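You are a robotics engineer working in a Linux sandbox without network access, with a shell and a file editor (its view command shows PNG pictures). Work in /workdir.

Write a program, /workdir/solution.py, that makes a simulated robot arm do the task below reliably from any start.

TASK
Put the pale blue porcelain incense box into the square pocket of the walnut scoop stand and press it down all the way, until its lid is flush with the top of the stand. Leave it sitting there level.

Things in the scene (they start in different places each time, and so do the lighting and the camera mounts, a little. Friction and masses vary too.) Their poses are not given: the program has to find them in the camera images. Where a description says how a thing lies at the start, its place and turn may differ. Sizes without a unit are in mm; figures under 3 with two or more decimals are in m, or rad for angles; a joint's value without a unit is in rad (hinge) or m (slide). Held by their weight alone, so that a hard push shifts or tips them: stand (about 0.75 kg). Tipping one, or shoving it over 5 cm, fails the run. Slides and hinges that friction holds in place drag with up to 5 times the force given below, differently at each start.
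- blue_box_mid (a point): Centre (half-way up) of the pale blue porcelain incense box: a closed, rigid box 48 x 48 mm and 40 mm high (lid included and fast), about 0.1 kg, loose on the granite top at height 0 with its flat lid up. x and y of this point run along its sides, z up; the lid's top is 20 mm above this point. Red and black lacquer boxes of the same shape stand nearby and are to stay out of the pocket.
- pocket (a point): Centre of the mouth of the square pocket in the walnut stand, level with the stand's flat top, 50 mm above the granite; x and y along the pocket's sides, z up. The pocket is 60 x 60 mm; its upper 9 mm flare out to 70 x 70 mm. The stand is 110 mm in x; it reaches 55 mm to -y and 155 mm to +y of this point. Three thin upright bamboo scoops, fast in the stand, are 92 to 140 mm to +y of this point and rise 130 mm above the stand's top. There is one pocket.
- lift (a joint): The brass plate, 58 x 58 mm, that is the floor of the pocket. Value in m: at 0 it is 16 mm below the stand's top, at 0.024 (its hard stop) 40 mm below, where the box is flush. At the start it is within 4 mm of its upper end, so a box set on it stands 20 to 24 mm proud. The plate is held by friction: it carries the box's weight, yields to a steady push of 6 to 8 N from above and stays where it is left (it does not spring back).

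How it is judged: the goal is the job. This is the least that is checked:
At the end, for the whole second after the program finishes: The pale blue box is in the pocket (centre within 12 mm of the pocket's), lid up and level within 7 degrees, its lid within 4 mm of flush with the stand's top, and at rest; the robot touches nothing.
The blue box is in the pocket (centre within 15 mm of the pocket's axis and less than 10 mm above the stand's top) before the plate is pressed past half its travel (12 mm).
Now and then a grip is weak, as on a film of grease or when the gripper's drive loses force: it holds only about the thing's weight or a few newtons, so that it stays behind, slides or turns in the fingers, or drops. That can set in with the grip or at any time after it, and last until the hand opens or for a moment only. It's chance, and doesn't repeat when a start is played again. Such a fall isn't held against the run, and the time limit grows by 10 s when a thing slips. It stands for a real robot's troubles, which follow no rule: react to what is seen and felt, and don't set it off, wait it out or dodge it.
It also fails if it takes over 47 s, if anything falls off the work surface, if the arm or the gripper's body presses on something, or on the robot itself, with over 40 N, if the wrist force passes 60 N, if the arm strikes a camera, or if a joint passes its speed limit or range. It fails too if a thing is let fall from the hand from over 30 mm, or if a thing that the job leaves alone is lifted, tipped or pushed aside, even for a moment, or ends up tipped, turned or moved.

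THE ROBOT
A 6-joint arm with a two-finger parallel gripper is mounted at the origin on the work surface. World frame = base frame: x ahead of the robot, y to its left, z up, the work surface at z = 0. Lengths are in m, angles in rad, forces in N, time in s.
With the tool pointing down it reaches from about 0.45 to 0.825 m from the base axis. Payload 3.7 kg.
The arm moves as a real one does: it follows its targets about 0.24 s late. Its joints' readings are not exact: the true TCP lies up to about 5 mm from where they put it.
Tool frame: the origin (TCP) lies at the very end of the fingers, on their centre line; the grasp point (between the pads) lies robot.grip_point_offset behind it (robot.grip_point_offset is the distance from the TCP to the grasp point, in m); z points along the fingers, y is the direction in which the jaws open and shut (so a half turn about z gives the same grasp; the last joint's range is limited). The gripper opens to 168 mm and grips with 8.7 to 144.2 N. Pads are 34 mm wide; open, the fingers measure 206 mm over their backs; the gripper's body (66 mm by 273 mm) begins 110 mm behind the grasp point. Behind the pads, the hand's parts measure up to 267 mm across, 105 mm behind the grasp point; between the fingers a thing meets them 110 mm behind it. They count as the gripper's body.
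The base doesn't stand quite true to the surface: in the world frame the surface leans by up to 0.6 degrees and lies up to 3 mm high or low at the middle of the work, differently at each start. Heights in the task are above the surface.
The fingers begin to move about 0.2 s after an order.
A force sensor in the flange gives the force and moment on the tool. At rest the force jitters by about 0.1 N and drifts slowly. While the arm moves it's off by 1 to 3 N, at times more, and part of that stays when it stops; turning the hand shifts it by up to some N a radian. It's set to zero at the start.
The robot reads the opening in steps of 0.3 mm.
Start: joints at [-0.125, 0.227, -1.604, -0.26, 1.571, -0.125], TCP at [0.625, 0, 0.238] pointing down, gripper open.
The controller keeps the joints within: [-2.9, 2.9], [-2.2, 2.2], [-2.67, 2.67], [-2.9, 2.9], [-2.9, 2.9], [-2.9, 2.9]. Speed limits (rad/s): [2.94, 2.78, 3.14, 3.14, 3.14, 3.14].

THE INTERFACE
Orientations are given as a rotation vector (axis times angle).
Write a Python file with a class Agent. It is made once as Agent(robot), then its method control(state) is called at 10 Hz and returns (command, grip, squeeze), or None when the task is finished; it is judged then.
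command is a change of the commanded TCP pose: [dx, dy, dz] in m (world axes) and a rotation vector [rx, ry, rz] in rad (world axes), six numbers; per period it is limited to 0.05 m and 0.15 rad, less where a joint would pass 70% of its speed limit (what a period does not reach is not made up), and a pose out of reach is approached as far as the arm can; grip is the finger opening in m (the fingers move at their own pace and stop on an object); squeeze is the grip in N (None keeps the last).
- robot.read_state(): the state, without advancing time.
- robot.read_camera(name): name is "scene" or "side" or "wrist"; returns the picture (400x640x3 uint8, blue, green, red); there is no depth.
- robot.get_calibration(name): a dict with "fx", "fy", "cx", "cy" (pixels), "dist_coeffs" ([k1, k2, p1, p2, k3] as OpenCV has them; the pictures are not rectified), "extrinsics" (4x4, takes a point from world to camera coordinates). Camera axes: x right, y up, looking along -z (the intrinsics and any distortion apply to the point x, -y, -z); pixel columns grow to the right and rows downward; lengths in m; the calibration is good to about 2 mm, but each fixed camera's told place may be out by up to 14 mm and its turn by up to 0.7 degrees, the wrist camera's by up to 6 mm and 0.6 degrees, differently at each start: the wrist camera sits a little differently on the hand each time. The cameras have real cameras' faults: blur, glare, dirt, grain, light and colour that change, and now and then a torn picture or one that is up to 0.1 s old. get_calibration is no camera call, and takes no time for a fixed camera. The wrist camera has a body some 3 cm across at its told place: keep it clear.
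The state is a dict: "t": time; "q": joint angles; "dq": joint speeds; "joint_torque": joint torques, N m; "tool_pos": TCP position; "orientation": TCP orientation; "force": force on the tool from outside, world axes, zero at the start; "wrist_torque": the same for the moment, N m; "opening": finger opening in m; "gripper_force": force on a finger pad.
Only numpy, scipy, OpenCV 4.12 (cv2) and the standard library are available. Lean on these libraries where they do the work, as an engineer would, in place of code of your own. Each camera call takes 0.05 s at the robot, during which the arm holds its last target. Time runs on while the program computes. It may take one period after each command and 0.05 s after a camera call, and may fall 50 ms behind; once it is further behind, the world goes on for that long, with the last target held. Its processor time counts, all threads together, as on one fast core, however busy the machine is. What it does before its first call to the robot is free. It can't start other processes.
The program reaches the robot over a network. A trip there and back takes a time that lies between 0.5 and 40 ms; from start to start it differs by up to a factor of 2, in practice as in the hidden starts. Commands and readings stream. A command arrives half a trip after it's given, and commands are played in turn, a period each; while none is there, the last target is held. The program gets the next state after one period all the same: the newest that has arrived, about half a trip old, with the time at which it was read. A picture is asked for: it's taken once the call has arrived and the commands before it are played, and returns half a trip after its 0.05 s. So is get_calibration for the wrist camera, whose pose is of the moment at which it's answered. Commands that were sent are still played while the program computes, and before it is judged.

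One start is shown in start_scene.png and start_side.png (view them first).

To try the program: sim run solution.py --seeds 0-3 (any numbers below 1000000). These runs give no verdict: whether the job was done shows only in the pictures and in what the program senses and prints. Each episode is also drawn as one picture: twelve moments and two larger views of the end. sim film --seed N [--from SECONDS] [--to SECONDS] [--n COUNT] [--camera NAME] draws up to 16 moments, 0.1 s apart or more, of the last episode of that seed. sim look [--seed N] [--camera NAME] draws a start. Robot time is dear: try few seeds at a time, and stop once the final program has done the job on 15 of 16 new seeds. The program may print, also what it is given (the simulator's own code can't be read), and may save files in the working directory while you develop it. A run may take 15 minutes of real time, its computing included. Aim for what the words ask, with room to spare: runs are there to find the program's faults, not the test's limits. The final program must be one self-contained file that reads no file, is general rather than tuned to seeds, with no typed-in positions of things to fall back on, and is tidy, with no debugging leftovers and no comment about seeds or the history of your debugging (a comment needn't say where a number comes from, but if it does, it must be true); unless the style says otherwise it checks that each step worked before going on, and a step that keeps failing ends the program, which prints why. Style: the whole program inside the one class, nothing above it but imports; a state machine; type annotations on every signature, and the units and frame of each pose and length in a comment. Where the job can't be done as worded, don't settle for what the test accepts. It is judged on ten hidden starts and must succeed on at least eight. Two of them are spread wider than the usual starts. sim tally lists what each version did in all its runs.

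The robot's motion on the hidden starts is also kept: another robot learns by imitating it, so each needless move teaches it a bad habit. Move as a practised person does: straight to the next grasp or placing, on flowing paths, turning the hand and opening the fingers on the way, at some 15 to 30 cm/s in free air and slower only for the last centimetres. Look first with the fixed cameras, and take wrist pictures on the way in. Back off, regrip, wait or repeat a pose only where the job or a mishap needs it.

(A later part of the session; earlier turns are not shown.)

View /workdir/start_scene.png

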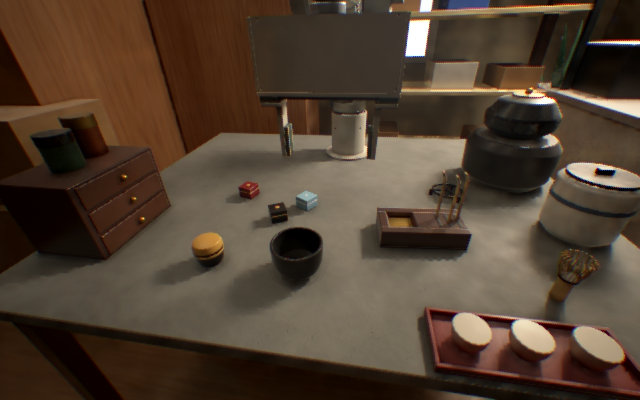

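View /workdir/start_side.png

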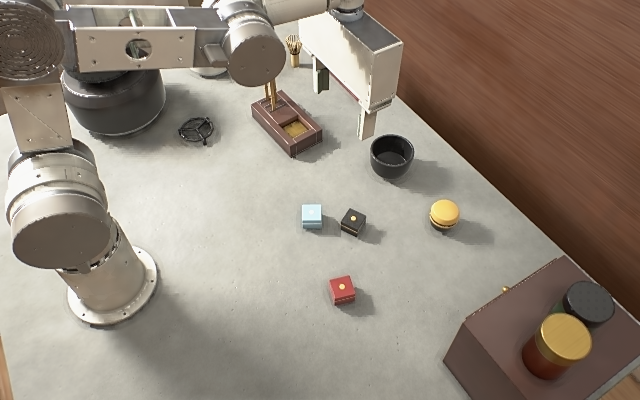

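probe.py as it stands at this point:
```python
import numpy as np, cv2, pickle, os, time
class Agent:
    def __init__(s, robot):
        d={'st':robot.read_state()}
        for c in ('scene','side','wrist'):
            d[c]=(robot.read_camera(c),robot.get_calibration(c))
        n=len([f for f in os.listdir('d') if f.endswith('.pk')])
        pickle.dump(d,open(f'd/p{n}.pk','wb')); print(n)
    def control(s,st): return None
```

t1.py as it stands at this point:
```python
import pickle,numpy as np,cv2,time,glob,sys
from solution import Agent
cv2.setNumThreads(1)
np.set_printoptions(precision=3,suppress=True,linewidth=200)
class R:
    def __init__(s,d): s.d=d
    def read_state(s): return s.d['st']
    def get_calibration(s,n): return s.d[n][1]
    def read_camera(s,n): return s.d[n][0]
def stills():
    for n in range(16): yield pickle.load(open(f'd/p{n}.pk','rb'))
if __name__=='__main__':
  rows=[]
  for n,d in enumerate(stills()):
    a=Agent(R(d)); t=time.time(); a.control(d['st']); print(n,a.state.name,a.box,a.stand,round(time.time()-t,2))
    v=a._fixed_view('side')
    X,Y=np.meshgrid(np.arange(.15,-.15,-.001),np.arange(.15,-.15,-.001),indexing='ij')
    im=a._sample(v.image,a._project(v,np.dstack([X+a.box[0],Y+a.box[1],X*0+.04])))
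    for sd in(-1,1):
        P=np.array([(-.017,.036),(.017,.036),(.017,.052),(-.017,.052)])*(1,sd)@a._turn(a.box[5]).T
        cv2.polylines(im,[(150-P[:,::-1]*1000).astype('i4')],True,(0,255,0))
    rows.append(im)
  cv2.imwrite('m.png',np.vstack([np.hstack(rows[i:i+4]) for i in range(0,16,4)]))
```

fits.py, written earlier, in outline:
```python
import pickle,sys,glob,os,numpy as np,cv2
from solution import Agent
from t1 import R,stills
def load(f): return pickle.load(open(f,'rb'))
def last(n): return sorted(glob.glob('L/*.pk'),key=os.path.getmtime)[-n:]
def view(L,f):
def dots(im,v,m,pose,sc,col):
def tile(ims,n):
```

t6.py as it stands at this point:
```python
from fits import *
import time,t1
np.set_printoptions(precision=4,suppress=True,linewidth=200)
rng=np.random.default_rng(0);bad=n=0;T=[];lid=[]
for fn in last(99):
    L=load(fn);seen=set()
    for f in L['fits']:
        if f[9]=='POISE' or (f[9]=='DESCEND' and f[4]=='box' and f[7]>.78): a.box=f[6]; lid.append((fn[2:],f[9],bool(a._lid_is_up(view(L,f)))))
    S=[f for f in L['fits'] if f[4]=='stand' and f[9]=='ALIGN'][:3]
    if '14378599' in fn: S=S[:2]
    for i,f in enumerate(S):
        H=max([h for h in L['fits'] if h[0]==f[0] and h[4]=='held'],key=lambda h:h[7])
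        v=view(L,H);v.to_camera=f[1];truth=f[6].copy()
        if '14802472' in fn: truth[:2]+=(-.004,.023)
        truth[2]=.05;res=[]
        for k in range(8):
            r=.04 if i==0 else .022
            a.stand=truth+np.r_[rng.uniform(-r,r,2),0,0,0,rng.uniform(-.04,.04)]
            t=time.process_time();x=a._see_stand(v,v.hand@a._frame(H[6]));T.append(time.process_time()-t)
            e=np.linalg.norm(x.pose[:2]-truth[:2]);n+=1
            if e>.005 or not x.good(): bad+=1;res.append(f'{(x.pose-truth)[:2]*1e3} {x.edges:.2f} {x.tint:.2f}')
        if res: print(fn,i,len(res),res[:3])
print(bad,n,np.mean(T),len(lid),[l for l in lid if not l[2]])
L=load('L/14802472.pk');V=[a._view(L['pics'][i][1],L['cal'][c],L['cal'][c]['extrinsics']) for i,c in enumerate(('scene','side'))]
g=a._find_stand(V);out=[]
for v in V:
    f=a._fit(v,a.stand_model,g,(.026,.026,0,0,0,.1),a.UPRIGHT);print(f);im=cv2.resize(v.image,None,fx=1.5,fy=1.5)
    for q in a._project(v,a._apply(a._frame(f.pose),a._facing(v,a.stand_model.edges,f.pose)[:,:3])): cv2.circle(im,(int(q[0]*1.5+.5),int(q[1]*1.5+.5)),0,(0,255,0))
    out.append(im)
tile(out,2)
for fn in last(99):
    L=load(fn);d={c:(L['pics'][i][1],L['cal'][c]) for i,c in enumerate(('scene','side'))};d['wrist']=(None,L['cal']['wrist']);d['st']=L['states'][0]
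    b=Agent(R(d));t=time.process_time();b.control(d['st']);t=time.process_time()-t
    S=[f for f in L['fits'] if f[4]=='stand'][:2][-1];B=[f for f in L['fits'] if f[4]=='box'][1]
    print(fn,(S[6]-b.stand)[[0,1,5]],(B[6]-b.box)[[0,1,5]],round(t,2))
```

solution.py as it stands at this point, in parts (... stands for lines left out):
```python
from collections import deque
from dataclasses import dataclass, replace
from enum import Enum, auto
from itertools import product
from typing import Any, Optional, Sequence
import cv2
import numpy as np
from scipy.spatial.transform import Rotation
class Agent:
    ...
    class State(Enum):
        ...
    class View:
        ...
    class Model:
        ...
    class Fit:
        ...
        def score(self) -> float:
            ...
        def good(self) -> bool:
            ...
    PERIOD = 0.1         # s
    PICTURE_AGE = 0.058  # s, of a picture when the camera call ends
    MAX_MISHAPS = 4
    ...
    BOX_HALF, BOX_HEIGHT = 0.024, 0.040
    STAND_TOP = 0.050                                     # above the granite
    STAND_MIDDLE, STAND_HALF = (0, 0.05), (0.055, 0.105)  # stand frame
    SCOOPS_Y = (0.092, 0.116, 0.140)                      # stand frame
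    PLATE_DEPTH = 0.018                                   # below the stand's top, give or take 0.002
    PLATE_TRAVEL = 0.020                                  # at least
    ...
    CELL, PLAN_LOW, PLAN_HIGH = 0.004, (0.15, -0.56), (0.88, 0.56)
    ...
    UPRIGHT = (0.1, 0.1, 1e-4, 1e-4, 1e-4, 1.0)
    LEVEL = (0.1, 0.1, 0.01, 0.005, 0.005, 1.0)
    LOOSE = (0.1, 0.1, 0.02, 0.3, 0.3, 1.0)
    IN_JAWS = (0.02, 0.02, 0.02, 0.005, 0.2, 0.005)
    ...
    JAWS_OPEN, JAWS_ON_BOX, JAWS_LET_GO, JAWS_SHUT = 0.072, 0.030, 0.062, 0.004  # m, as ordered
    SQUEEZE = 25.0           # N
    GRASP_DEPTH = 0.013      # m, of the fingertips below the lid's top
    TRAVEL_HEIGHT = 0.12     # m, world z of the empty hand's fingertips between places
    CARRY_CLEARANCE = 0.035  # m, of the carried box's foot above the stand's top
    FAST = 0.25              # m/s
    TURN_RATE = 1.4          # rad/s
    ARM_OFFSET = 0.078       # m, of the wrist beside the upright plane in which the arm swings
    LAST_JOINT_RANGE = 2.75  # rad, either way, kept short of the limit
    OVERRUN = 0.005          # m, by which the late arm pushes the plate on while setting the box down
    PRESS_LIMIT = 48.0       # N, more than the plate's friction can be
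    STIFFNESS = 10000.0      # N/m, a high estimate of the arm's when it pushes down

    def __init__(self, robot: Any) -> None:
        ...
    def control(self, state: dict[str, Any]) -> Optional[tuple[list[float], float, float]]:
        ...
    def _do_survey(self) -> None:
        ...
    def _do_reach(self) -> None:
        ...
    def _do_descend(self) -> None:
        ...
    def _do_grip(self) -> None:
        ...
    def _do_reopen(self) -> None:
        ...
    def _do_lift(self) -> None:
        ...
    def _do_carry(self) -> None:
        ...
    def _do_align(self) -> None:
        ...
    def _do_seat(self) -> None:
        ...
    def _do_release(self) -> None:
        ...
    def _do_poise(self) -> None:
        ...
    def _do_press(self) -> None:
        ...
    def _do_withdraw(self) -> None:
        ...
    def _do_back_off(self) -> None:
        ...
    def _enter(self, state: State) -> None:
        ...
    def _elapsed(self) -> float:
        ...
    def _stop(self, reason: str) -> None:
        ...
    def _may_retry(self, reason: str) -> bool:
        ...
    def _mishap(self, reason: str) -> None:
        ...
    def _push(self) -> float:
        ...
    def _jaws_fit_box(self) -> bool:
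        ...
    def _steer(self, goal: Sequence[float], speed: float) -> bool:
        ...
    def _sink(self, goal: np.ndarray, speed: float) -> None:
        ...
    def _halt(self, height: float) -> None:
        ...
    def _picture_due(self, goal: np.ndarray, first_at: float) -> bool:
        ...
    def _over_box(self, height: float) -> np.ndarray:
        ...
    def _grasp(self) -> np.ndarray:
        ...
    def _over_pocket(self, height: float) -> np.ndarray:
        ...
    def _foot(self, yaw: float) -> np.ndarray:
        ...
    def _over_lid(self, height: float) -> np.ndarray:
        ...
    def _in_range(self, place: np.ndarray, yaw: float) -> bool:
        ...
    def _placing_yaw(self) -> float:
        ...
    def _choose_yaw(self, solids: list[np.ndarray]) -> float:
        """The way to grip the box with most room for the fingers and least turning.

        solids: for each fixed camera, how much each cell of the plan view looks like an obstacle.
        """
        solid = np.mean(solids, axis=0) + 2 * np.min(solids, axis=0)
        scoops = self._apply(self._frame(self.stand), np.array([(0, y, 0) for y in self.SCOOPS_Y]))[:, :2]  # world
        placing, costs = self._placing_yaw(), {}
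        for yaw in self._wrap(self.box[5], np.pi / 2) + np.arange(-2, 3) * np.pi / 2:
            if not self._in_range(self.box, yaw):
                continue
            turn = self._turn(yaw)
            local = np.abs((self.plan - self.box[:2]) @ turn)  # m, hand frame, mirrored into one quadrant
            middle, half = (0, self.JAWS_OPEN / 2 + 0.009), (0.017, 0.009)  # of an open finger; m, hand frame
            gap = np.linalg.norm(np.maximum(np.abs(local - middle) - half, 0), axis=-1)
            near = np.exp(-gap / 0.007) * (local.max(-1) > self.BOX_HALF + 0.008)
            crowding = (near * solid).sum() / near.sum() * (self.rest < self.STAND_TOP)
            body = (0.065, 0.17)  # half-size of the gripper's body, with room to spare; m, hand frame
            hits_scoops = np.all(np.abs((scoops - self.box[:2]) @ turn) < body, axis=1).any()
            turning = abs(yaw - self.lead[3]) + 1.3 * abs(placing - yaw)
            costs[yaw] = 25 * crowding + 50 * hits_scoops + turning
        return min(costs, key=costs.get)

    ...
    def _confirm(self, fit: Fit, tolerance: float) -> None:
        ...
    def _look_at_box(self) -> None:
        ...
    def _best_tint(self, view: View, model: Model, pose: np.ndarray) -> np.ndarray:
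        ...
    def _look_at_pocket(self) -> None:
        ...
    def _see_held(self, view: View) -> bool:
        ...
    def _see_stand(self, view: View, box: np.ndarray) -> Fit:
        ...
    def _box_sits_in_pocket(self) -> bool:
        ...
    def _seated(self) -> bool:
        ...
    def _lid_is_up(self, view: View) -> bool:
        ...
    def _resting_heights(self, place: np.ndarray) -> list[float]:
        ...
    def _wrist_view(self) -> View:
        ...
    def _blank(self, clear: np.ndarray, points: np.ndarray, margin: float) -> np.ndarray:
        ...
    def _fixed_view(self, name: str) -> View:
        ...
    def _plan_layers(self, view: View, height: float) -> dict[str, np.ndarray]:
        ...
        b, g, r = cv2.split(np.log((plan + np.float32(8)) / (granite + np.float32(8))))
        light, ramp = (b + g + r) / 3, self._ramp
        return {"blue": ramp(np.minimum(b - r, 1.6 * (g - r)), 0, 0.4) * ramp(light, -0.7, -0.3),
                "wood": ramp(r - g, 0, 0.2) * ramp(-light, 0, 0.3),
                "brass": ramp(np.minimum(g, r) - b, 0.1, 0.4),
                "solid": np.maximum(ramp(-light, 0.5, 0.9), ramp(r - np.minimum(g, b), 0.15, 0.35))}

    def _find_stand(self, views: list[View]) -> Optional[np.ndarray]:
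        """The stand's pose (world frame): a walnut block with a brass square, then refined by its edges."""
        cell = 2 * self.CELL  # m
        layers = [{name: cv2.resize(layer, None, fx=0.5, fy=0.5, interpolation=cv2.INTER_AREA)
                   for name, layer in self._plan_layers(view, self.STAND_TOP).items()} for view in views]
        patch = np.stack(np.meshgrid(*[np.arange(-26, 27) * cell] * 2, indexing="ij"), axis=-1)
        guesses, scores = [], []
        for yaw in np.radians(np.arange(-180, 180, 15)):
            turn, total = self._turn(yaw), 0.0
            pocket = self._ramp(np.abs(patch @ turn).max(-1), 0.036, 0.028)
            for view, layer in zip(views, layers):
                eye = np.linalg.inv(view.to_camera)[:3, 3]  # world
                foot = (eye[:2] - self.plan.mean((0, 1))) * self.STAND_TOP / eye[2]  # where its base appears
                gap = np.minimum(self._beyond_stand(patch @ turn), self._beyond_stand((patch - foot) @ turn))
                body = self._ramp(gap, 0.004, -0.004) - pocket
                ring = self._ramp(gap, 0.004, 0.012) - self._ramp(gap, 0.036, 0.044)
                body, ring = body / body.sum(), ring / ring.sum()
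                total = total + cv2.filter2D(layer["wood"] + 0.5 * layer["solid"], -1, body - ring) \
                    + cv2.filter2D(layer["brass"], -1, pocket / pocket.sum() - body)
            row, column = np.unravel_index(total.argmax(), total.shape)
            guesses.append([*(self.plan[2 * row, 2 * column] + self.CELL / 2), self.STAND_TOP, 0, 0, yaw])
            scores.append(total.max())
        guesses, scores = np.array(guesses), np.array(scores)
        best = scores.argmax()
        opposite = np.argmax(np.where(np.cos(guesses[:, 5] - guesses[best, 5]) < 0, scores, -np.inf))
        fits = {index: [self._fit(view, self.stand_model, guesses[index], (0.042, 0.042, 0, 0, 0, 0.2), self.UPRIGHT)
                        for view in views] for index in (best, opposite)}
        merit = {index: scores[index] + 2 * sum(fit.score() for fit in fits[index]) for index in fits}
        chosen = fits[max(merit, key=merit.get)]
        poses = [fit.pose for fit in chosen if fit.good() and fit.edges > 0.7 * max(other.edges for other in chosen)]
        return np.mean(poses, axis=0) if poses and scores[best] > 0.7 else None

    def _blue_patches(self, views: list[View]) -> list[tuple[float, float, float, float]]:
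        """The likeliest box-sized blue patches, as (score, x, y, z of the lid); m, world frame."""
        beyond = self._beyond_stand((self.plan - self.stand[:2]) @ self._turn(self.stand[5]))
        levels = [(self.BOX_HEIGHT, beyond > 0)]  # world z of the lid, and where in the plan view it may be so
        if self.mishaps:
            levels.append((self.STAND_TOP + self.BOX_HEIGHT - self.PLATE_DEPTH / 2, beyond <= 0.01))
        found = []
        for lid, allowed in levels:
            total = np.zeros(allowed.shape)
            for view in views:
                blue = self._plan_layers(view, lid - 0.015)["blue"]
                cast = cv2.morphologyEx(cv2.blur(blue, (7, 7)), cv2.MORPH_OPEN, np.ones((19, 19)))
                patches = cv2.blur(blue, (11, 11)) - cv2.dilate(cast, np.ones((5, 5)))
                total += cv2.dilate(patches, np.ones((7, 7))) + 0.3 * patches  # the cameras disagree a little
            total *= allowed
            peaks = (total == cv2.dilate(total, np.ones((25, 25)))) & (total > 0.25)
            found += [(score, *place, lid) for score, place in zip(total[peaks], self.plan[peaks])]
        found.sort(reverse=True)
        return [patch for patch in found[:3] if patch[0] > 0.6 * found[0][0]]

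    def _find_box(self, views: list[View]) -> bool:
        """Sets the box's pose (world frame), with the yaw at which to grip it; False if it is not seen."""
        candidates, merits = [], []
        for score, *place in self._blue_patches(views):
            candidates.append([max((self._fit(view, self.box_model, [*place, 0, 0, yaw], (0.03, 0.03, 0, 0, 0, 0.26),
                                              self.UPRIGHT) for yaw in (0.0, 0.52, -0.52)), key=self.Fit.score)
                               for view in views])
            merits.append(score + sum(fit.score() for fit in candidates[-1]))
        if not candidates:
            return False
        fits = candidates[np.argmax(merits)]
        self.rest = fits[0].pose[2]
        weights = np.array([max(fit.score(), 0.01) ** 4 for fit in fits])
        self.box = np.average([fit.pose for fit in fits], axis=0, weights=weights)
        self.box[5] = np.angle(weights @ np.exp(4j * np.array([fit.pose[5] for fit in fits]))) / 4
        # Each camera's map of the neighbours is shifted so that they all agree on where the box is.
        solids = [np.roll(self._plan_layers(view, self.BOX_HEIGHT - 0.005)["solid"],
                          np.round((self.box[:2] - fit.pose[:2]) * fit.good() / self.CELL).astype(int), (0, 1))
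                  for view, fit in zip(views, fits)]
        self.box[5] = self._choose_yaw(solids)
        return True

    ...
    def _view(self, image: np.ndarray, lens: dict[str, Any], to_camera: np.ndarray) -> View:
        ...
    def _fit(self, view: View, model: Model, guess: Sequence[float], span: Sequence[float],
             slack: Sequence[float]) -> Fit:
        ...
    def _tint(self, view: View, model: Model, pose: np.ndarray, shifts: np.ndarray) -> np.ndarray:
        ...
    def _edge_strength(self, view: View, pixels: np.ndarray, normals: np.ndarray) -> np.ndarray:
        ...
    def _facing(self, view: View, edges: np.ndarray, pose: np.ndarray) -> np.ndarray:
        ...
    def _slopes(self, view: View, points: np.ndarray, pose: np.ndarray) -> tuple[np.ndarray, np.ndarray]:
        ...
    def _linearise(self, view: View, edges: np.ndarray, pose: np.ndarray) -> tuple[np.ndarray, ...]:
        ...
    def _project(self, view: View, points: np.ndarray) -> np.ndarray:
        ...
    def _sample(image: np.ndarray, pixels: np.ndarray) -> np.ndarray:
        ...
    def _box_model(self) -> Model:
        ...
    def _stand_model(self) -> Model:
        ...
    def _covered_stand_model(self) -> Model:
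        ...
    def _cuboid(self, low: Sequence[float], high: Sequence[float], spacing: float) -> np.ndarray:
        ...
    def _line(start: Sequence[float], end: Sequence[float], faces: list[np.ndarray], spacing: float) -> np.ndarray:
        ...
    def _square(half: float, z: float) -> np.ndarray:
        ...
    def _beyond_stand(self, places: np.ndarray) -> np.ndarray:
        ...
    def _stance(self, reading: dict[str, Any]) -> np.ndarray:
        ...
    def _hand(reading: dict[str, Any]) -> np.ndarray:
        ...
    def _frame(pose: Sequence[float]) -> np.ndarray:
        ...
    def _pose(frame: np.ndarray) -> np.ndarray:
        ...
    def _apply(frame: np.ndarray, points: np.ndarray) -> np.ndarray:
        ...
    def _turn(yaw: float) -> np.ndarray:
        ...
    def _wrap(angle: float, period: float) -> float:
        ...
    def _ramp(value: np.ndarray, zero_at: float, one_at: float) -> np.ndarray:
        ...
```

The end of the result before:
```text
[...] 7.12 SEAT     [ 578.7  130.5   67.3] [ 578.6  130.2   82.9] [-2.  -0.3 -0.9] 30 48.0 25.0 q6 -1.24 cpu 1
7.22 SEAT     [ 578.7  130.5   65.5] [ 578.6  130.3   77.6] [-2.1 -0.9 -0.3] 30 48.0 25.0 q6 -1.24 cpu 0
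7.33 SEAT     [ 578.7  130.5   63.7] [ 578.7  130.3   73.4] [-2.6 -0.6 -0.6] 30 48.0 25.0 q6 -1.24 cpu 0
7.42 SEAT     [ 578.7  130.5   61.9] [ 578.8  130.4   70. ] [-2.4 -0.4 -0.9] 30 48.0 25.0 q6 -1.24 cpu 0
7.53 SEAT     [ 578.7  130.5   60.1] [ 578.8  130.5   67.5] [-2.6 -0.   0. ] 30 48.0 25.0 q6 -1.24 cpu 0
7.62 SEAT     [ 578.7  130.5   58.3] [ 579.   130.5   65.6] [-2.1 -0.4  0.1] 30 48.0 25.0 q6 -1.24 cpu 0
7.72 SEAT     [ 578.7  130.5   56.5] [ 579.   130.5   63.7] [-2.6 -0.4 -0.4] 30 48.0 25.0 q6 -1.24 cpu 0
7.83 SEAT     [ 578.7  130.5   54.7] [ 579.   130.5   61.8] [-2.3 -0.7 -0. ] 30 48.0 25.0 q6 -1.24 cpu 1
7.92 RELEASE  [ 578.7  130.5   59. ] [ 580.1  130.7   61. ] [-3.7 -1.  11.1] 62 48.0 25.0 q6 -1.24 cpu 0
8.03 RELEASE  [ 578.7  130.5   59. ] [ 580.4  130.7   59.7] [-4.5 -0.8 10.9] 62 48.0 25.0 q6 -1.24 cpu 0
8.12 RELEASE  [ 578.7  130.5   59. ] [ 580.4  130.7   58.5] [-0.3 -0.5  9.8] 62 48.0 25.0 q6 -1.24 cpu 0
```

```bash
cd /workdir; md5sum solution.py; sim run solution.py --seeds 200-207 | grep -v drawn
```

```text
7e04edc63ae08cd3da6da00270dfe4bd  solution.py
seed 200: ran (3.23 s, 0.9 s of it while the program computed)
  peaks (forces smoothed over 0.04 s; joint_speed as a share of its limit): {'wrist_N': 0.03, 'joint_speed': 0.0}
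  printed:
    Giving up: the fixed cameras do not show the stand.
seed 201: ran (12.52 s, 0.32 s of it while the program computed)
  peaks (forces smoothed over 0.04 s; joint_speed as a share of its limit): {'wrist_N': 30.37, 'joint_speed': 0.41}
  printed:
    Done: the box is in the pocket, pressed 19 mm down to the stop.
seed 202: ran (14.29 s, 0.57 s of it while the program computed)
  peaks (forces smoothed over 0.04 s; joint_speed as a share of its limit): {'wrist_N': 34.02, 'joint_speed': 0.2}
  printed:
    Done: the box is in the pocket, pressed 21 mm down to the stop.
seed 203: ran (14.79 s, 0.42 s of it while the program computed)
  peaks (forces smoothed over 0.04 s; joint_speed as a share of its limit): {'wrist_N': 28.98, 'joint_speed': 0.36}
  printed:
    Done: the box is in the pocket, pressed 20 mm down to the stop.
seed 204: ran (12.89 s, 0.38 s of it while the program computed)
  peaks (forces smoothed over 0.04 s; joint_speed as a share of its limit): {'wrist_N': 32.34, 'joint_speed': 0.32}
  printed:
    Done: the box is in the pocket, pressed 21 mm down to the stop.
seed 205: ran (13.01 s, 0.4 s of it while the program computed)
  peaks (forces smoothed over 0.04 s; joint_speed as a share of its limit): {'wrist_N': 24.38, 'joint_speed': 0.55}
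  printed:
    Done: the box is in the pocket, pressed 16 mm down to the stop.
seed 206: ran (12.8 s, 0.4 s of it while the program computed)
  peaks (forces smoothed over 0.04 s; joint_speed as a share of its limit): {'wrist_N': 27.2, 'joint_speed': 0.4}
  printed:
    Done: the box is in the pocket, pressed 21 mm down to the stop.
seed 207: ran (13.15 s, 0.41 s of it while the program computed)
  peaks (forces smoothed over 0.04 s; joint_speed as a share of its limit): {'wrist_N': 34.47, 'joint_speed': 0.36}
  printed:
    Done: the box is in the pocket, pressed 16 mm down to the stop.
8 run
```

```bash
cd /workdir; sim run probe.py --seeds 200 >/dev/null; cat > t7.py <<'E'
from t1 import *
src=open('solution.py').read().replace("        chosen = fits","        print('stand',scores[best],guesses[best],merit,*fits[best],*fits[opposite],sep='\\n')\n        chosen = fits")
g={};exec(src,g)
d=pickle.load(open(sys.argv[1],'rb'));a=g['Agent'](R(d));a.control(d['st']);print(a.state,a.stand,a.box)
V=[a._fixed_view(c) for c in('scene','side')]
Ls=[a._plan_layers(v,.05) for v in V]
cv2.imwrite('m.png',np.vstack([np.hstack([d[c][0] for c in('scene','side','wrist')]),np.hstack([cv2.resize((np.dstack([l['blue'],l['brass'],l['wood']])*255).astype('u1'),(640,400)) for l in Ls]+[d['wrist'][0]*0])]))
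E
python3 t7.py d/p16.pk
```

View /workdir/m.png

```text
stand
1.7850279
[0.624 0.162 0.05  0.    0.    0.   ]
{np.int64(12): np.float32(5.057049), np.int64(22): np.float32(3.5642033)}
Agent.Fit(pose=array([ 0.616,  0.156,  0.05 , -0.   , -0.   , -0.172]), edges=0.6897178292274475, tint=0.5623744130134583)
Agent.Fit(pose=array([ 0.628,  0.173,  0.05 ,  0.   ,  0.   , -0.163]), edges=0.6283190846443176, tint=0.23255975544452667)
Agent.Fit(pose=array([ 0.745, -0.279,  0.05 ,  0.   , -0.   ,  2.426]), edges=0.2145681083202362, tint=0.6221439242362976)
Agent.Fit(pose=array([ 0.777, -0.244,  0.05 , -0.   , -0.   ,  2.507]), edges=0.23958173394203186, tint=0.5179749131202698)
State.REACH [ 0.622  0.165  0.05  -0.    -0.    -0.167] [ 0.603 -0.228  0.04  -0.     0.     1.198]
```

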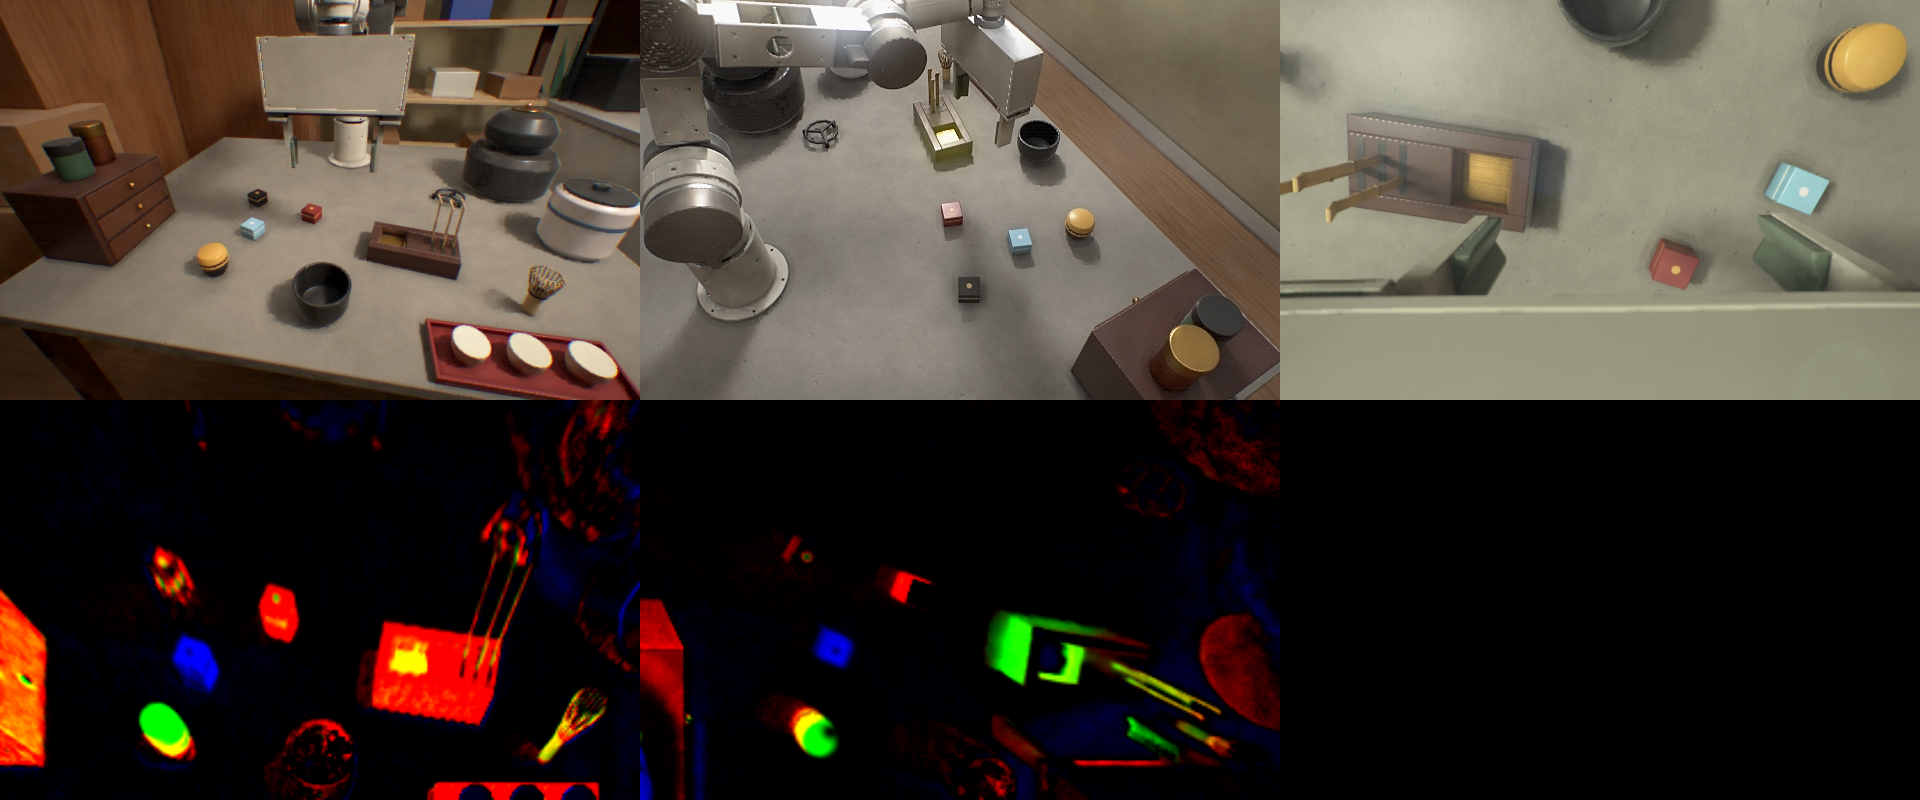

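```bash
cd /workdir; python3 - <<'E'
s=open('solution.py').read()
def between(a,b,new):
    global s
    i=s.index(a); j=s.index(b,i); s=s[:i]+new+s[j:]
between("    def _find_stand","        cell = 2 * self.CELL",'''    def _stand_guesses(self, views: list[View]) -> list[tuple[float, np.ndarray]]:
        """The likeliest walnut blocks with a brass square, as (score, pose in the world frame)."""
''')
between("        guesses, scores = [], []\n","        for yaw in np.radians","        found = []\n")
between("                total = total + cv2.filter2D(layer[\"wood\"]","    def _blue_patches",'''                wood = cv2.filter2D(layer["wood"] + 0.5 * layer["solid"], -1, body - ring)
                brass = cv2.filter2D(layer["brass"], -1, pocket / pocket.sum() - body)
                total = total + wood + brass * self._ramp(wood, 0.0, 0.8)  # brass counts only amid wood
            row, column = np.unravel_index(total.argmax(), total.shape)
            found.append((total.max(), *(self.plan[2 * row, 2 * column] + self.CELL / 2), self.STAND_TOP, 0, 0, yaw))
        guesses = []
        for score, *pose in sorted(found, reverse=True):
            if score > 0.5 * max(found)[0] and all(
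                    np.linalg.norm(other[:2] - pose[:2]) > 0.06 or np.cos(other[5] - pose[5]) < 0.5
                    for _, other in guesses):
                guesses.append((score, np.array(pose)))
        return guesses[:3]

    def _find_stand(self, views: list[View]) -> Optional[np.ndarray]:
        """The stand's pose (world frame): the guess that the pictures' edges bear out best, refined."""
        best, best_merit = None, 0.0
        for score, guess in self._stand_guesses(views):
            fits = [self._fit(view, self.stand_model, guess, (0.042, 0.042, 0, 0, 0, 0.2), self.UPRIGHT)
                    for view in views]
            merit = score + 2 * sum(fit.score() for fit in fits)
            enough = max(0.35, 0.7 * max(fit.edges for fit in fits))
            poses = [fit.pose for fit in fits if fit.edges > enough]
            if poses and merit > best_merit:
                best, best_merit = np.mean(poses, axis=0), merit
        return best

''')
open('solution.py','w').write(s)
E
awk 'length>120' solution.py; for s in $(seq 300 323); do sim run probe.py --seeds $s >/dev/null; done
cat > t8.py <<'E'
from fits import *
import time
np.set_printoptions(precision=3,suppress=True,linewidth=200)
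src=open('solution.py').read().replace("            enough = max(","            print('(%.1f %.1f)'%(score,merit),end='')\n            enough = max(").replace("        if not candidates:\n","        print(' box',np.round(merits,2),end='')\n        if not candidates:\n")
g={};exec(src,g)
D=[pickle.load(open(f'd/p{n}.pk','rb')) for n in range(len(glob.glob('d/*.pk')))]
L=load('L/14802472.pk');d={c:(L['pics'][i][1],L['cal'][c]) for i,c in enumerate(('scene','side'))};d['wrist']=(None,L['cal']['wrist']);d['st']=L['states'][0];D.append(d)
out=[]
for n,d in enumerate(D):
    b=g['Agent'](R(d));print(n,end=' ');t=time.process_time();b.control(d['st']);print('',b.state.name,b.stand[[0,1,5]],b.box[[0,1,5]],round(time.process_time()-t,2))
    if n<16: continue
    v=b._fixed_view('side');X,Y=np.meshgrid(np.arange(.85,.25,-.0025),np.arange(.5,-.5,-.0025),indexing='ij')
    im=b._sample(v.image,b._project(v,np.dstack([X,Y,X*0+.045])))
    def poly(P,pose): P=np.array(P)@b._turn(pose[5]).T+pose[:2];cv2.polylines(im,[(np.c_[.5-P[:,1],.85-P[:,0]]/.0025).astype('i4')],True,(0,255,0))
    for sd in(-1,1): poly(np.array([(-.017,.036),(.017,.036),(.017,.052),(-.017,.052)])*(1,sd),b.box)
    poly([(-.055,-.055),(.055,-.055),(.055,.155),(-.055,.155)],b.stand);poly([(-.03,-.03),(.03,-.03),(.03,.03),(-.03,.03)],b.stand)
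    out.append(im)
tile(out,5)
E
OMP_NUM_THREADS=1 python3 t8.py
```

View /workdir/m.png

```text
0 (2.9 6.2)(1.6 4.1)(1.5 3.8) box [3.65] REACH [ 0.486  0.097 -0.242] [ 0.605 -0.18   0.826] 0.35
1 (2.9 6.3)(2.0 4.3)(1.6 3.6) box [3.03] REACH [0.617 0.176 0.219] [ 0.54  -0.049  1.576] 0.35
2 (2.6 6.2)(1.7 4.2)(1.6 4.4) box [3.63] REACH [ 0.515  0.183 -0.211] [ 0.691 -0.111 -0.001] 0.35
3 (3.1 6.4)(1.9 3.9)(1.6 2.8) box [3.58] REACH [0.567 0.094 0.035] [ 0.52  -0.23   0.891] 0.39
4 (2.9 6.4)(1.9 3.5)(1.7 4.2) box [3.77] REACH [ 0.547  0.11  -0.205] [ 0.498 -0.006  0.978] 0.36
5 (2.2 5.5)(1.7 3.3)(1.6 4.0) box [2.95] REACH [ 0.513  0.248 -0.107] [ 0.551 -0.072  1.001] 0.37
6 (2.3 5.8)(1.5 4.1)(1.2 3.3) box [3.5] REACH [ 0.629  0.218 -0.054] [ 0.572 -0.087  1.872] 0.37
7 (2.4 6.0)(1.4 3.4)(1.3 2.3) box [3.25] REACH [ 0.59   0.093 -0.135] [ 0.415 -0.182  1.4  ] 0.36
8 (1.9 5.2)(1.3 3.6)(1.3 3.3) box [2.45] REACH [0.478 0.17  0.136] [ 0.628 -0.058  0.858] 0.34
9 (1.9 5.2)(1.4 2.6)(1.4 2.6) box [3.62] REACH [0.621 0.088 0.143] [ 0.536 -0.13   1.445] 0.34
10 (2.5 6.1)(1.5 3.6)(1.3 3.7) box [3.83] REACH [ 0.557  0.155 -0.175] [ 0.555 -0.201 -0.026] 0.32
11 (1.9 4.9)(1.5 2.6)(1.4 3.7) box [3.12] REACH [ 0.487  0.241 -0.249] [ 0.34  -0.36   1.401] 0.35
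12 (1.8 4.7)(1.5 2.7)(1.4 3.2) box [3.63] REACH [ 0.604  0.245 -0.153] [ 0.407 -0.148  1.063] 0.34
13 (2.4 5.9)(1.5 2.6)(1.5 3.6) box [3.39] REACH [ 0.472  0.204 -0.124] [0.42  0.025 0.967] 0.34
14 (2.0 4.8)(1.4 3.5)(1.4 2.9) box [3.3] REACH [0.635 0.171 0.215] [ 0.526 -0.228  1.126] 0.35
15 (2.2 5.4)(1.5 3.3)(1.5 2.4) box [3.03] REACH [ 0.579  0.135 -0.235] [ 0.579 -0.037  0.599] 0.35
16 (1.9 5.2)(1.7 3.1)(1.6 2.8) box [4.03] REACH [ 0.622  0.165 -0.165] [ 0.603 -0.228  1.198] 0.37
17 (2.9 6.6)(1.9 4.6)(1.7 4.6) box [4.] REACH [ 0.54   0.259 -0.118] [ 0.552 -0.272  0.17 ] 0.33
18 (2.2 5.5)(1.6 3.7)(1.3 2.6) box [2.49] REACH [0.486 0.196 0.201] [ 0.555 -0.14   0.972] 0.34
19 (2.3 5.4)(1.5 3.3)(1.3 2.4) box [4.] REACH [ 0.465  0.17  -0.011] [ 0.528 -0.192  0.15 ] 0.32
20 (3.0 6.4)(1.8 3.0)(1.8 4.0) box [3.8] REACH [ 0.459  0.071 -0.126] [ 0.542 -0.092  0.58 ] 0.33
21 (1.4 2.4)(1.3 2.3)(1.3 4.5) box [3.55] REACH [0.566 0.29  0.056] [ 0.342 -0.336  1.055] 0.37
22 (2.4 5.9)(1.6 3.7)(1.4 2.4) box [3.49] REACH [0.465 0.135 0.028] [ 0.385 -0.291  1.196] 0.35
23 (2.6 6.0)(1.8 3.9)(1.7 3.9) box [3.83] REACH [0.515 0.046 0.19 ] [ 0.469 -0.131  1.179] 0.3
24 (1.6 4.8)(1.0 3.2)(0.8 2.9) box [2.92] REACH [0.607 0.259 0.199] [ 0.497 -0.241  0.178] 0.32
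25 (1.3 2.3)(1.2 4.0)(1.2 2.0) box [3.51] REACH [ 0.556  0.06  -0.001] [ 0.435 -0.06   1.409] 0.36
26 (2.2 5.6)(1.7 2.9)(1.6 4.0) box [3.93] REACH [0.501 0.212 0.056] [ 0.392 -0.264  1.438] 0.34
27 (2.5 5.9)(2.0 3.2)(1.7 4.2) box [4.02] REACH [0.645 0.264 0.085] [ 0.551 -0.357  0.354] 0.33
28 (2.1 5.2)(1.5 2.7)(1.5 3.7) box [3.51] REACH [0.412 0.218 0.088] [ 0.459 -0.032  1.379] 0.33
29 (1.7 5.1)(1.3 2.3)(1.1 3.0) box [3.66] REACH [ 0.576  0.029 -0.244] [ 0.496 -0.191 -0.027] 0.34
30 (1.9 5.3)(1.3 2.3)(1.3 3.4) box [3.74] REACH [ 0.514  0.247 -0.051] [ 0.435 -0.091  0.399] 0.33
31 (2.3 5.4)(1.6 3.8)(1.5 2.6) box [2.78] REACH [0.478 0.117 0.02 ] [ 0.661 -0.104  1.14 ] 0.34
32 (1.8 4.8)(1.4 3.9)(1.2 2.0) box [3.57] REACH [0.489 0.121 0.108] [ 0.672 -0.079  1.076] 0.34
33 (1.2 4.2)(0.9 1.9)(0.8 1.6) box [3.42] REACH [0.64  0.026 0.007] [ 0.352 -0.318  1.68 ] 0.38
34 (2.6 6.0)(1.6 4.0)(1.5 3.8) box [2.91] REACH [0.552 0.207 0.156] [ 0.638 -0.173  0.585] 0.33
35 (2.2 5.6)(1.6 4.1)(1.5 2.7) box [4.01] REACH [ 0.606  0.271 -0.204] [ 0.428 -0.314  0.728] 0.34
36 (2.1 5.3)(1.4 3.3)(1.4 2.4) box [2.13] REACH [ 0.549  0.07  -0.125] [ 0.398 -0.207  0.375] 0.35
37 (2.2 5.5)(1.5 2.9)(1.4 3.6) box [3.65] REACH [0.606 0.129 0.063] [ 0.344 -0.283  1.005] 0.32
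38 (1.5 4.8)(1.5 2.7)(1.3 3.3) box [3.73] REACH [0.436 0.272 0.101] [ 0.353 -0.3    1.443] 0.34
39 (1.7 3.0)(1.4 2.7)(1.0 2.2) box [3.37] REACH [ 0.722 -0.526  1.587] [ 0.442 -0.079 -2.697] 0.37
40 (2.1 5.5)(1.5 4.1)(1.4 2.6) box [3.94] REACH [0.419 0.235 0.118] [ 0.514 -0.359  0.628] 0.34
41 (1.8 4.6)(1.7 2.9)(1.5 2.7) box [3.15 2.22] REACH [0.489 0.263 0.188] [0.484 0.037 1.487] 0.39
```

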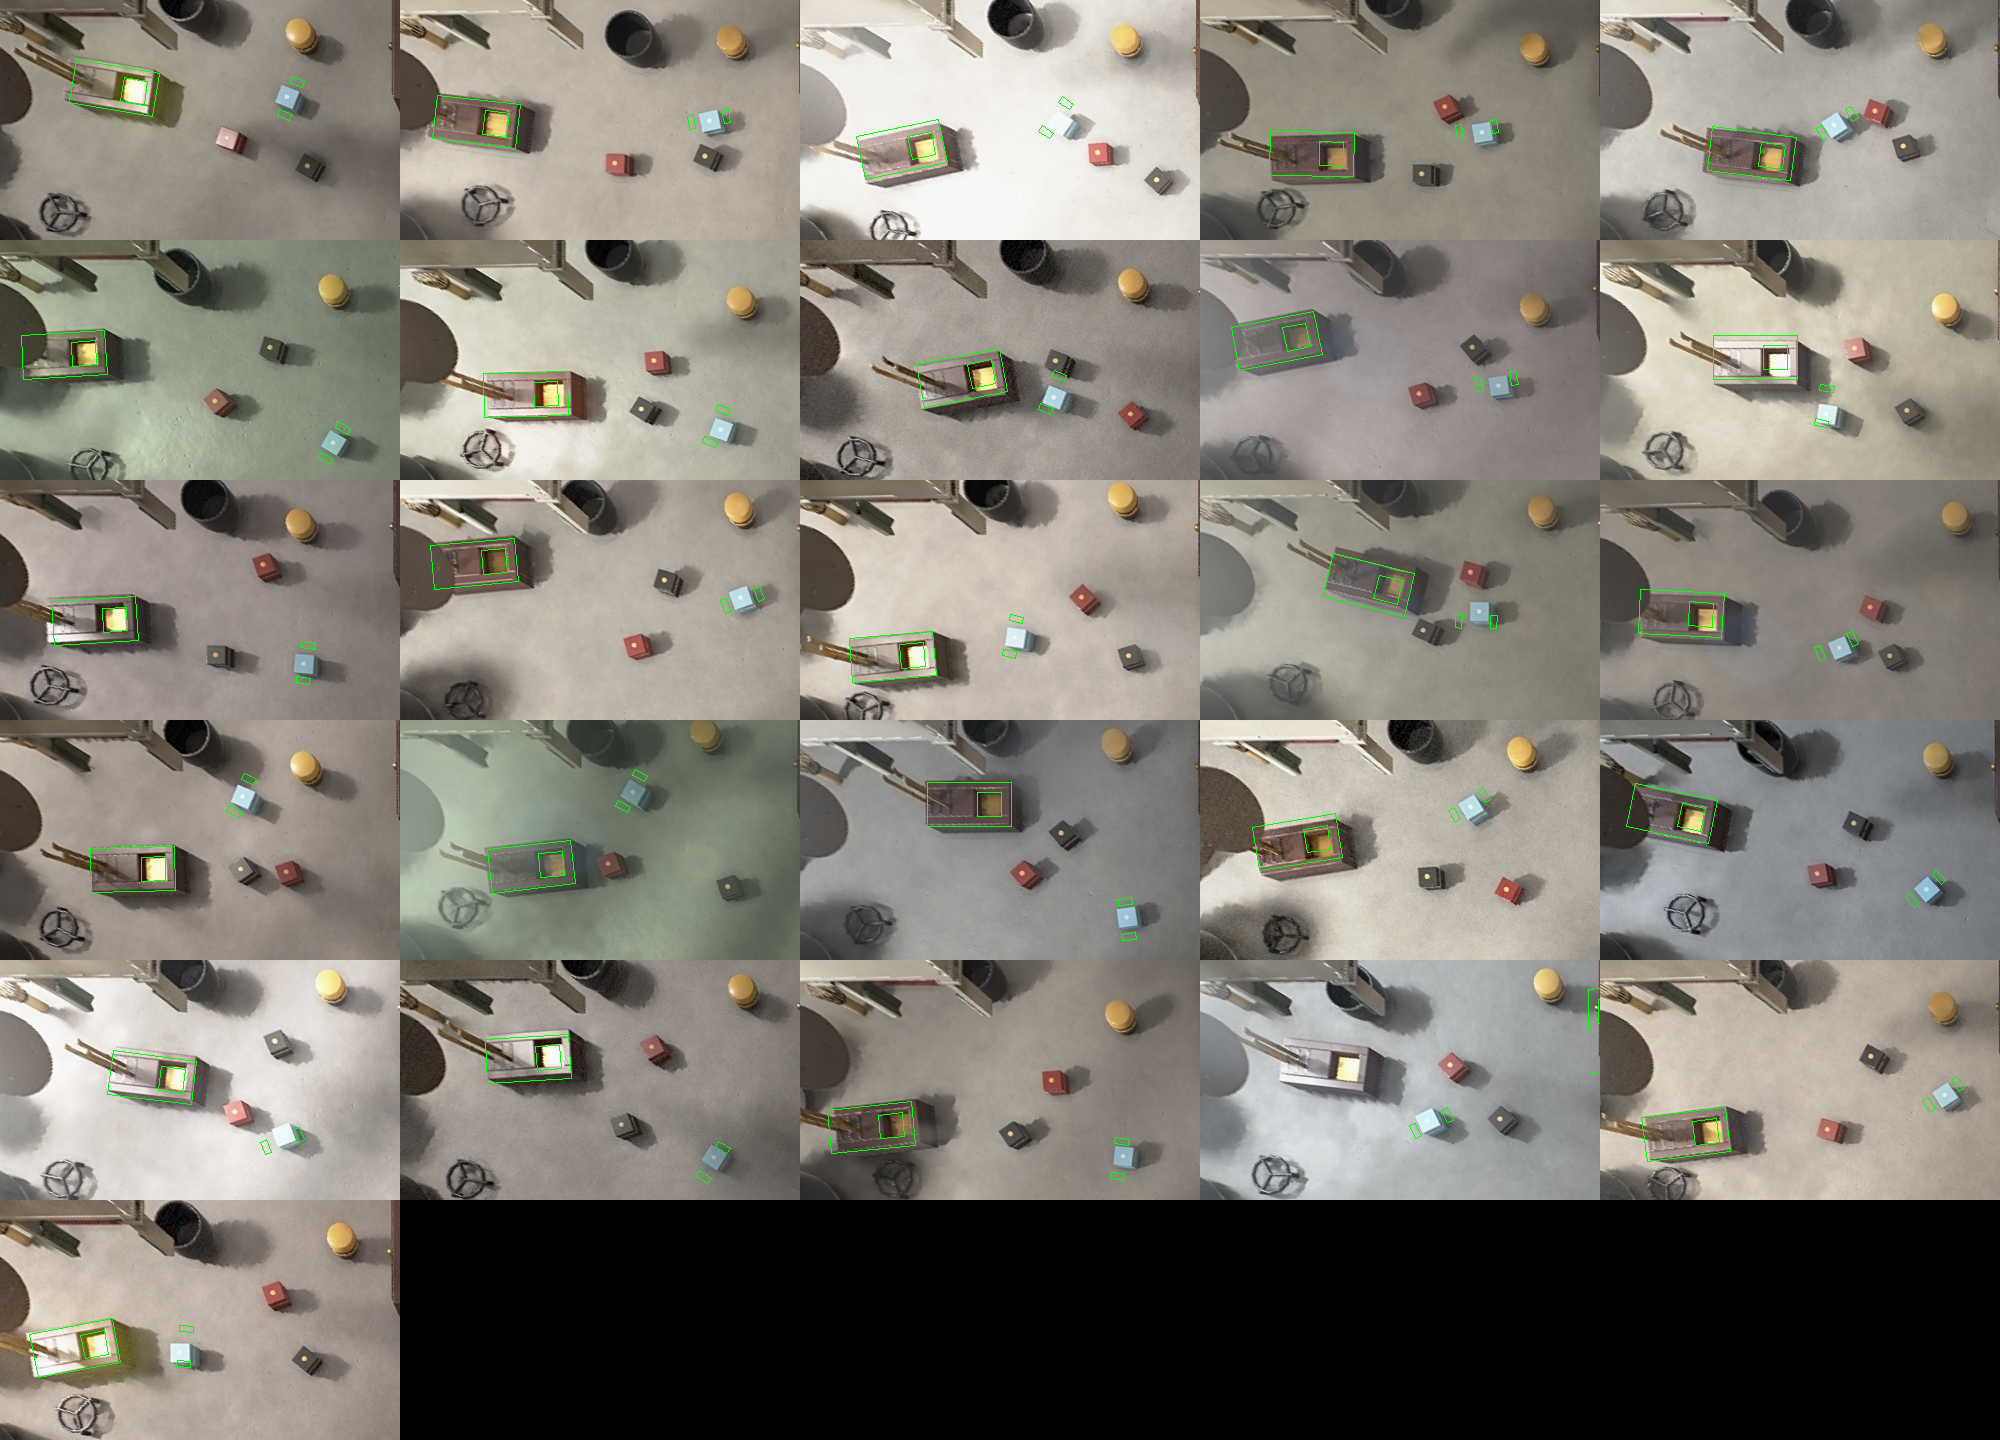

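```bash
cd /workdir; python3 - <<'E'
s=open('solution.py').read()
def rep(a,b):
    global s
    assert s.count(a)==1,(s.count(a),a)
    s=s.replace(a,b)
rep("0.7 * max(fit.edges","0.6 * max(fit.edges")
rep("-1, body - ring)\n","-1, body - ring,\n                                    borderType=cv2.BORDER_REPLICATE)\n")
rep("            row, column = np.unravel_index(total.argmax(), total.shape)\n            found.append((total.max(), *(self.plan[2 * row, 2 * column] + self.CELL / 2), self.STAND_TOP, 0, 0, yaw))\n",
"            total = np.where(np.linalg.norm(places, axis=-1) < self.REACH, total, 0.0)\n            found.append((total.max(), *places.reshape(-1, 2)[total.argmax()], self.STAND_TOP, 0, 0, yaw))\n")
rep("        found = []\n        for yaw","        places = cv2.resize(self.plan, None, fx=0.5, fy=0.5, interpolation=cv2.INTER_AREA)  # x, y; m, world frame\n        found = []\n        for yaw")
rep("self.REACH, total","self.ARM_REACH, total")
rep("    ARM_OFFSET =","    ARM_REACH = 0.825        # m, from the base axis\n    ARM_OFFSET =")
open('solution.py','w').write(s)
E
OMP_NUM_THREADS=1 python3 t8.py | awk '{print $1,$2,$3,$4,$5,$8,$9,$10,$11,$12}' | sed -n '17,50p'
cat > t9.py <<'E'
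from fits import *
np.set_printoptions(precision=3,suppress=True,linewidth=200)
src=open('solution.py').read().replace("            costs[yaw] =","            self.dbg[yaw]=(crowding,turning)\n            costs[yaw] =")
g={};exec(src,g)
D=[pickle.load(open(f'd/p{n}.pk','rb')) for n in range(len(glob.glob('d/*.pk')))]
for n,d in enumerate(D):
    b=g['Agent'](R(d));b.dbg={};b.control(d['st']);v=b._fixed_view('side')
    B=b._fit(v,b.box_model,b.box,(.025,.025,0,0,0,.1),b.UPRIGHT).pose
    S=b._fit(v,b.stand_model,b.stand,(.03,.03,0,0,0,.05),b.UPRIGHT).pose
    m=b.Model(b.box_model.edges,b._square(.003,0),b._square(.016,0),np.array([-1.,1,0]))
    st=np.arange(-.14,.14,.002);sh=np.array([(x,y,0,0,0,0) for x in st for y in st]);t=b._tint(v,m,B,sh);t[np.linalg.norm(sh,axis=1)<.05]=-1
    polys=[np.array([(-.055,-.055),(.055,-.055),(.055,.155),(-.055,.155)])@b._turn(S[5]).T+S[:2]]
    for k in range(2):
        i=t.argmax()
        if t[i]<.4:break
        f=max((b._fit(v,m,B+sh[i]+(0,0,0,0,0,y),(.004,.004,0,0,0,.26),b.UPRIGHT) for y in(0,.52,-.52)),key=lambda f:f.edges)
        t[np.linalg.norm(sh-sh[i],axis=1)<.05]=-1
        if f.edges>.5: polys.append(np.array([(-1,-1),(1,-1),(1,1),(-1,1)])*.024@b._turn(f.pose[5]).T+f.pose[:2])
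    def gap(y):
        P=np.array([(x,s*.05) for x in np.linspace(-.017,.017,9) for s in(-1,1)])@b._turn(y).T+B[:2]
        return min(-cv2.pointPolygonTest((q*1e3).astype('f4'),tuple(p*1e3),True) for q in polys for p in P)
    y=b.box[5];o=min((k for k in b.dbg if abs(abs(k-y)-1.571)<.01),key=lambda k:b.dbg[k][1])
    if min(gap(y),gap(o))<35: print(n,'chosen gap %.0f crowd %.3f turn %.1f'%(gap(y),*b.dbg[y]),'| other gap %.0f crowd %.3f turn %.1f'%(gap(o),*b.dbg[o]))
E
python3 t9.py
```

```text
16 (1.9 5.2)(1.2 3.5)(1.2 2.5) REACH [ 0.622 0.165 -0.165]
17 (2.9 6.6)(1.9 4.6)(1.7 4.6) REACH [ 0.54 0.259 -0.118]
18 (2.2 5.5)(1.6 3.7)(1.3 3.5) REACH [0.486 0.196 0.201] [
19 (2.3 5.4)(1.5 3.3)(1.2 3.6) REACH [ 0.465 0.17 -0.011]
20 (3.0 6.4)(1.8 4.0)(1.7 3.7) REACH [ 0.459 0.071 -0.126]
21 (1.3 4.5)(1.2 2.4)(1.0 2.0) REACH [0.566 0.29 0.056] [
22 (2.4 5.9)(1.6 3.7)(1.2 3.7) REACH [0.465 0.135 0.028] [
23 (2.6 6.0)(1.8 3.9)(1.7 3.9) REACH [0.515 0.046 0.19 ]
24 (1.6 4.8)(1.0 3.2)(0.8 2.9) REACH [0.607 0.259 0.199] [
25 (1.2 4.0)(1.1 2.9)(1.0 1.9) REACH [ 0.556 0.06 -0.001]
26 (2.2 5.6)(1.6 4.0)(1.5 4.0) REACH [0.501 0.212 0.056] [
27 (2.5 5.9)(1.7 4.2)(1.5 4.1) REACH [0.645 0.264 0.085] [
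28 (2.1 5.2)(1.5 3.7)(1.3 2.5) REACH [0.412 0.218 0.088] [
29 (1.7 5.1)(1.1 3.0)(1.1 2.9) REACH [ 0.576 0.029 -0.244]
30 (1.9 5.3)(1.3 3.4)(1.1 3.5) REACH [ 0.514 0.247 -0.051]
31 (2.3 5.4)(1.6 3.8)(1.4 3.6) REACH [0.478 0.117 0.02 ]
32 (1.8 4.8)(1.4 3.9)(1.1 3.1) REACH [0.489 0.121 0.108] [
33 (1.2 4.2)(0.8 1.8)(0.7 2.6) REACH [0.64 0.026 0.007] [
34 (2.6 6.0)(1.6 4.0)(1.5 3.8) REACH [0.552 0.207 0.156] [
35 (2.2 5.6)(1.6 4.1)(1.4 4.1) REACH [ 0.606 0.271 -0.204]
36 (2.1 5.3)(1.4 3.3)(1.3 3.5) REACH [ 0.549 0.07 -0.125]
37 (2.2 5.5)(1.4 3.6)(1.3 3.6) REACH [0.606 0.129 0.063] [
38 (1.5 4.8)(1.3 3.3)(1.3 3.5) REACH [0.436 0.272 0.101] [
39 (1.1 2.3)(1.0 2.4)(0.8 3.7) REACH [ 0.58 0.129 -0.111]
40 (2.1 5.5)(1.5 4.1)(1.3 3.6) REACH [0.419 0.235 0.118] [
41 (1.8 4.6)(1.5 2.9)(1.3 2.5) 2.22] REACH [0.499 0.243 0.182]
4 chosen gap 33 crowd 0.089 turn 1.5 | other gap 13 crowd 0.411 turn 3.1
10 chosen gap 55 crowd 0.023 turn 1.9 | other gap 16 crowd 0.203 turn 1.7
12 chosen gap 50 crowd 0.007 turn 1.5 | other gap 20 crowd 0.054 turn 3.0
17 chosen gap 38 crowd 0.069 turn 1.8 | other gap 10 crowd 0.122 turn 2.1
20 chosen gap 21 crowd 0.013 turn 1.7 | other gap 60 crowd 0.004 turn 3.1
29 chosen gap 61 crowd 0.003 turn 1.8 | other gap 19 crowd 0.048 turn 1.8
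```

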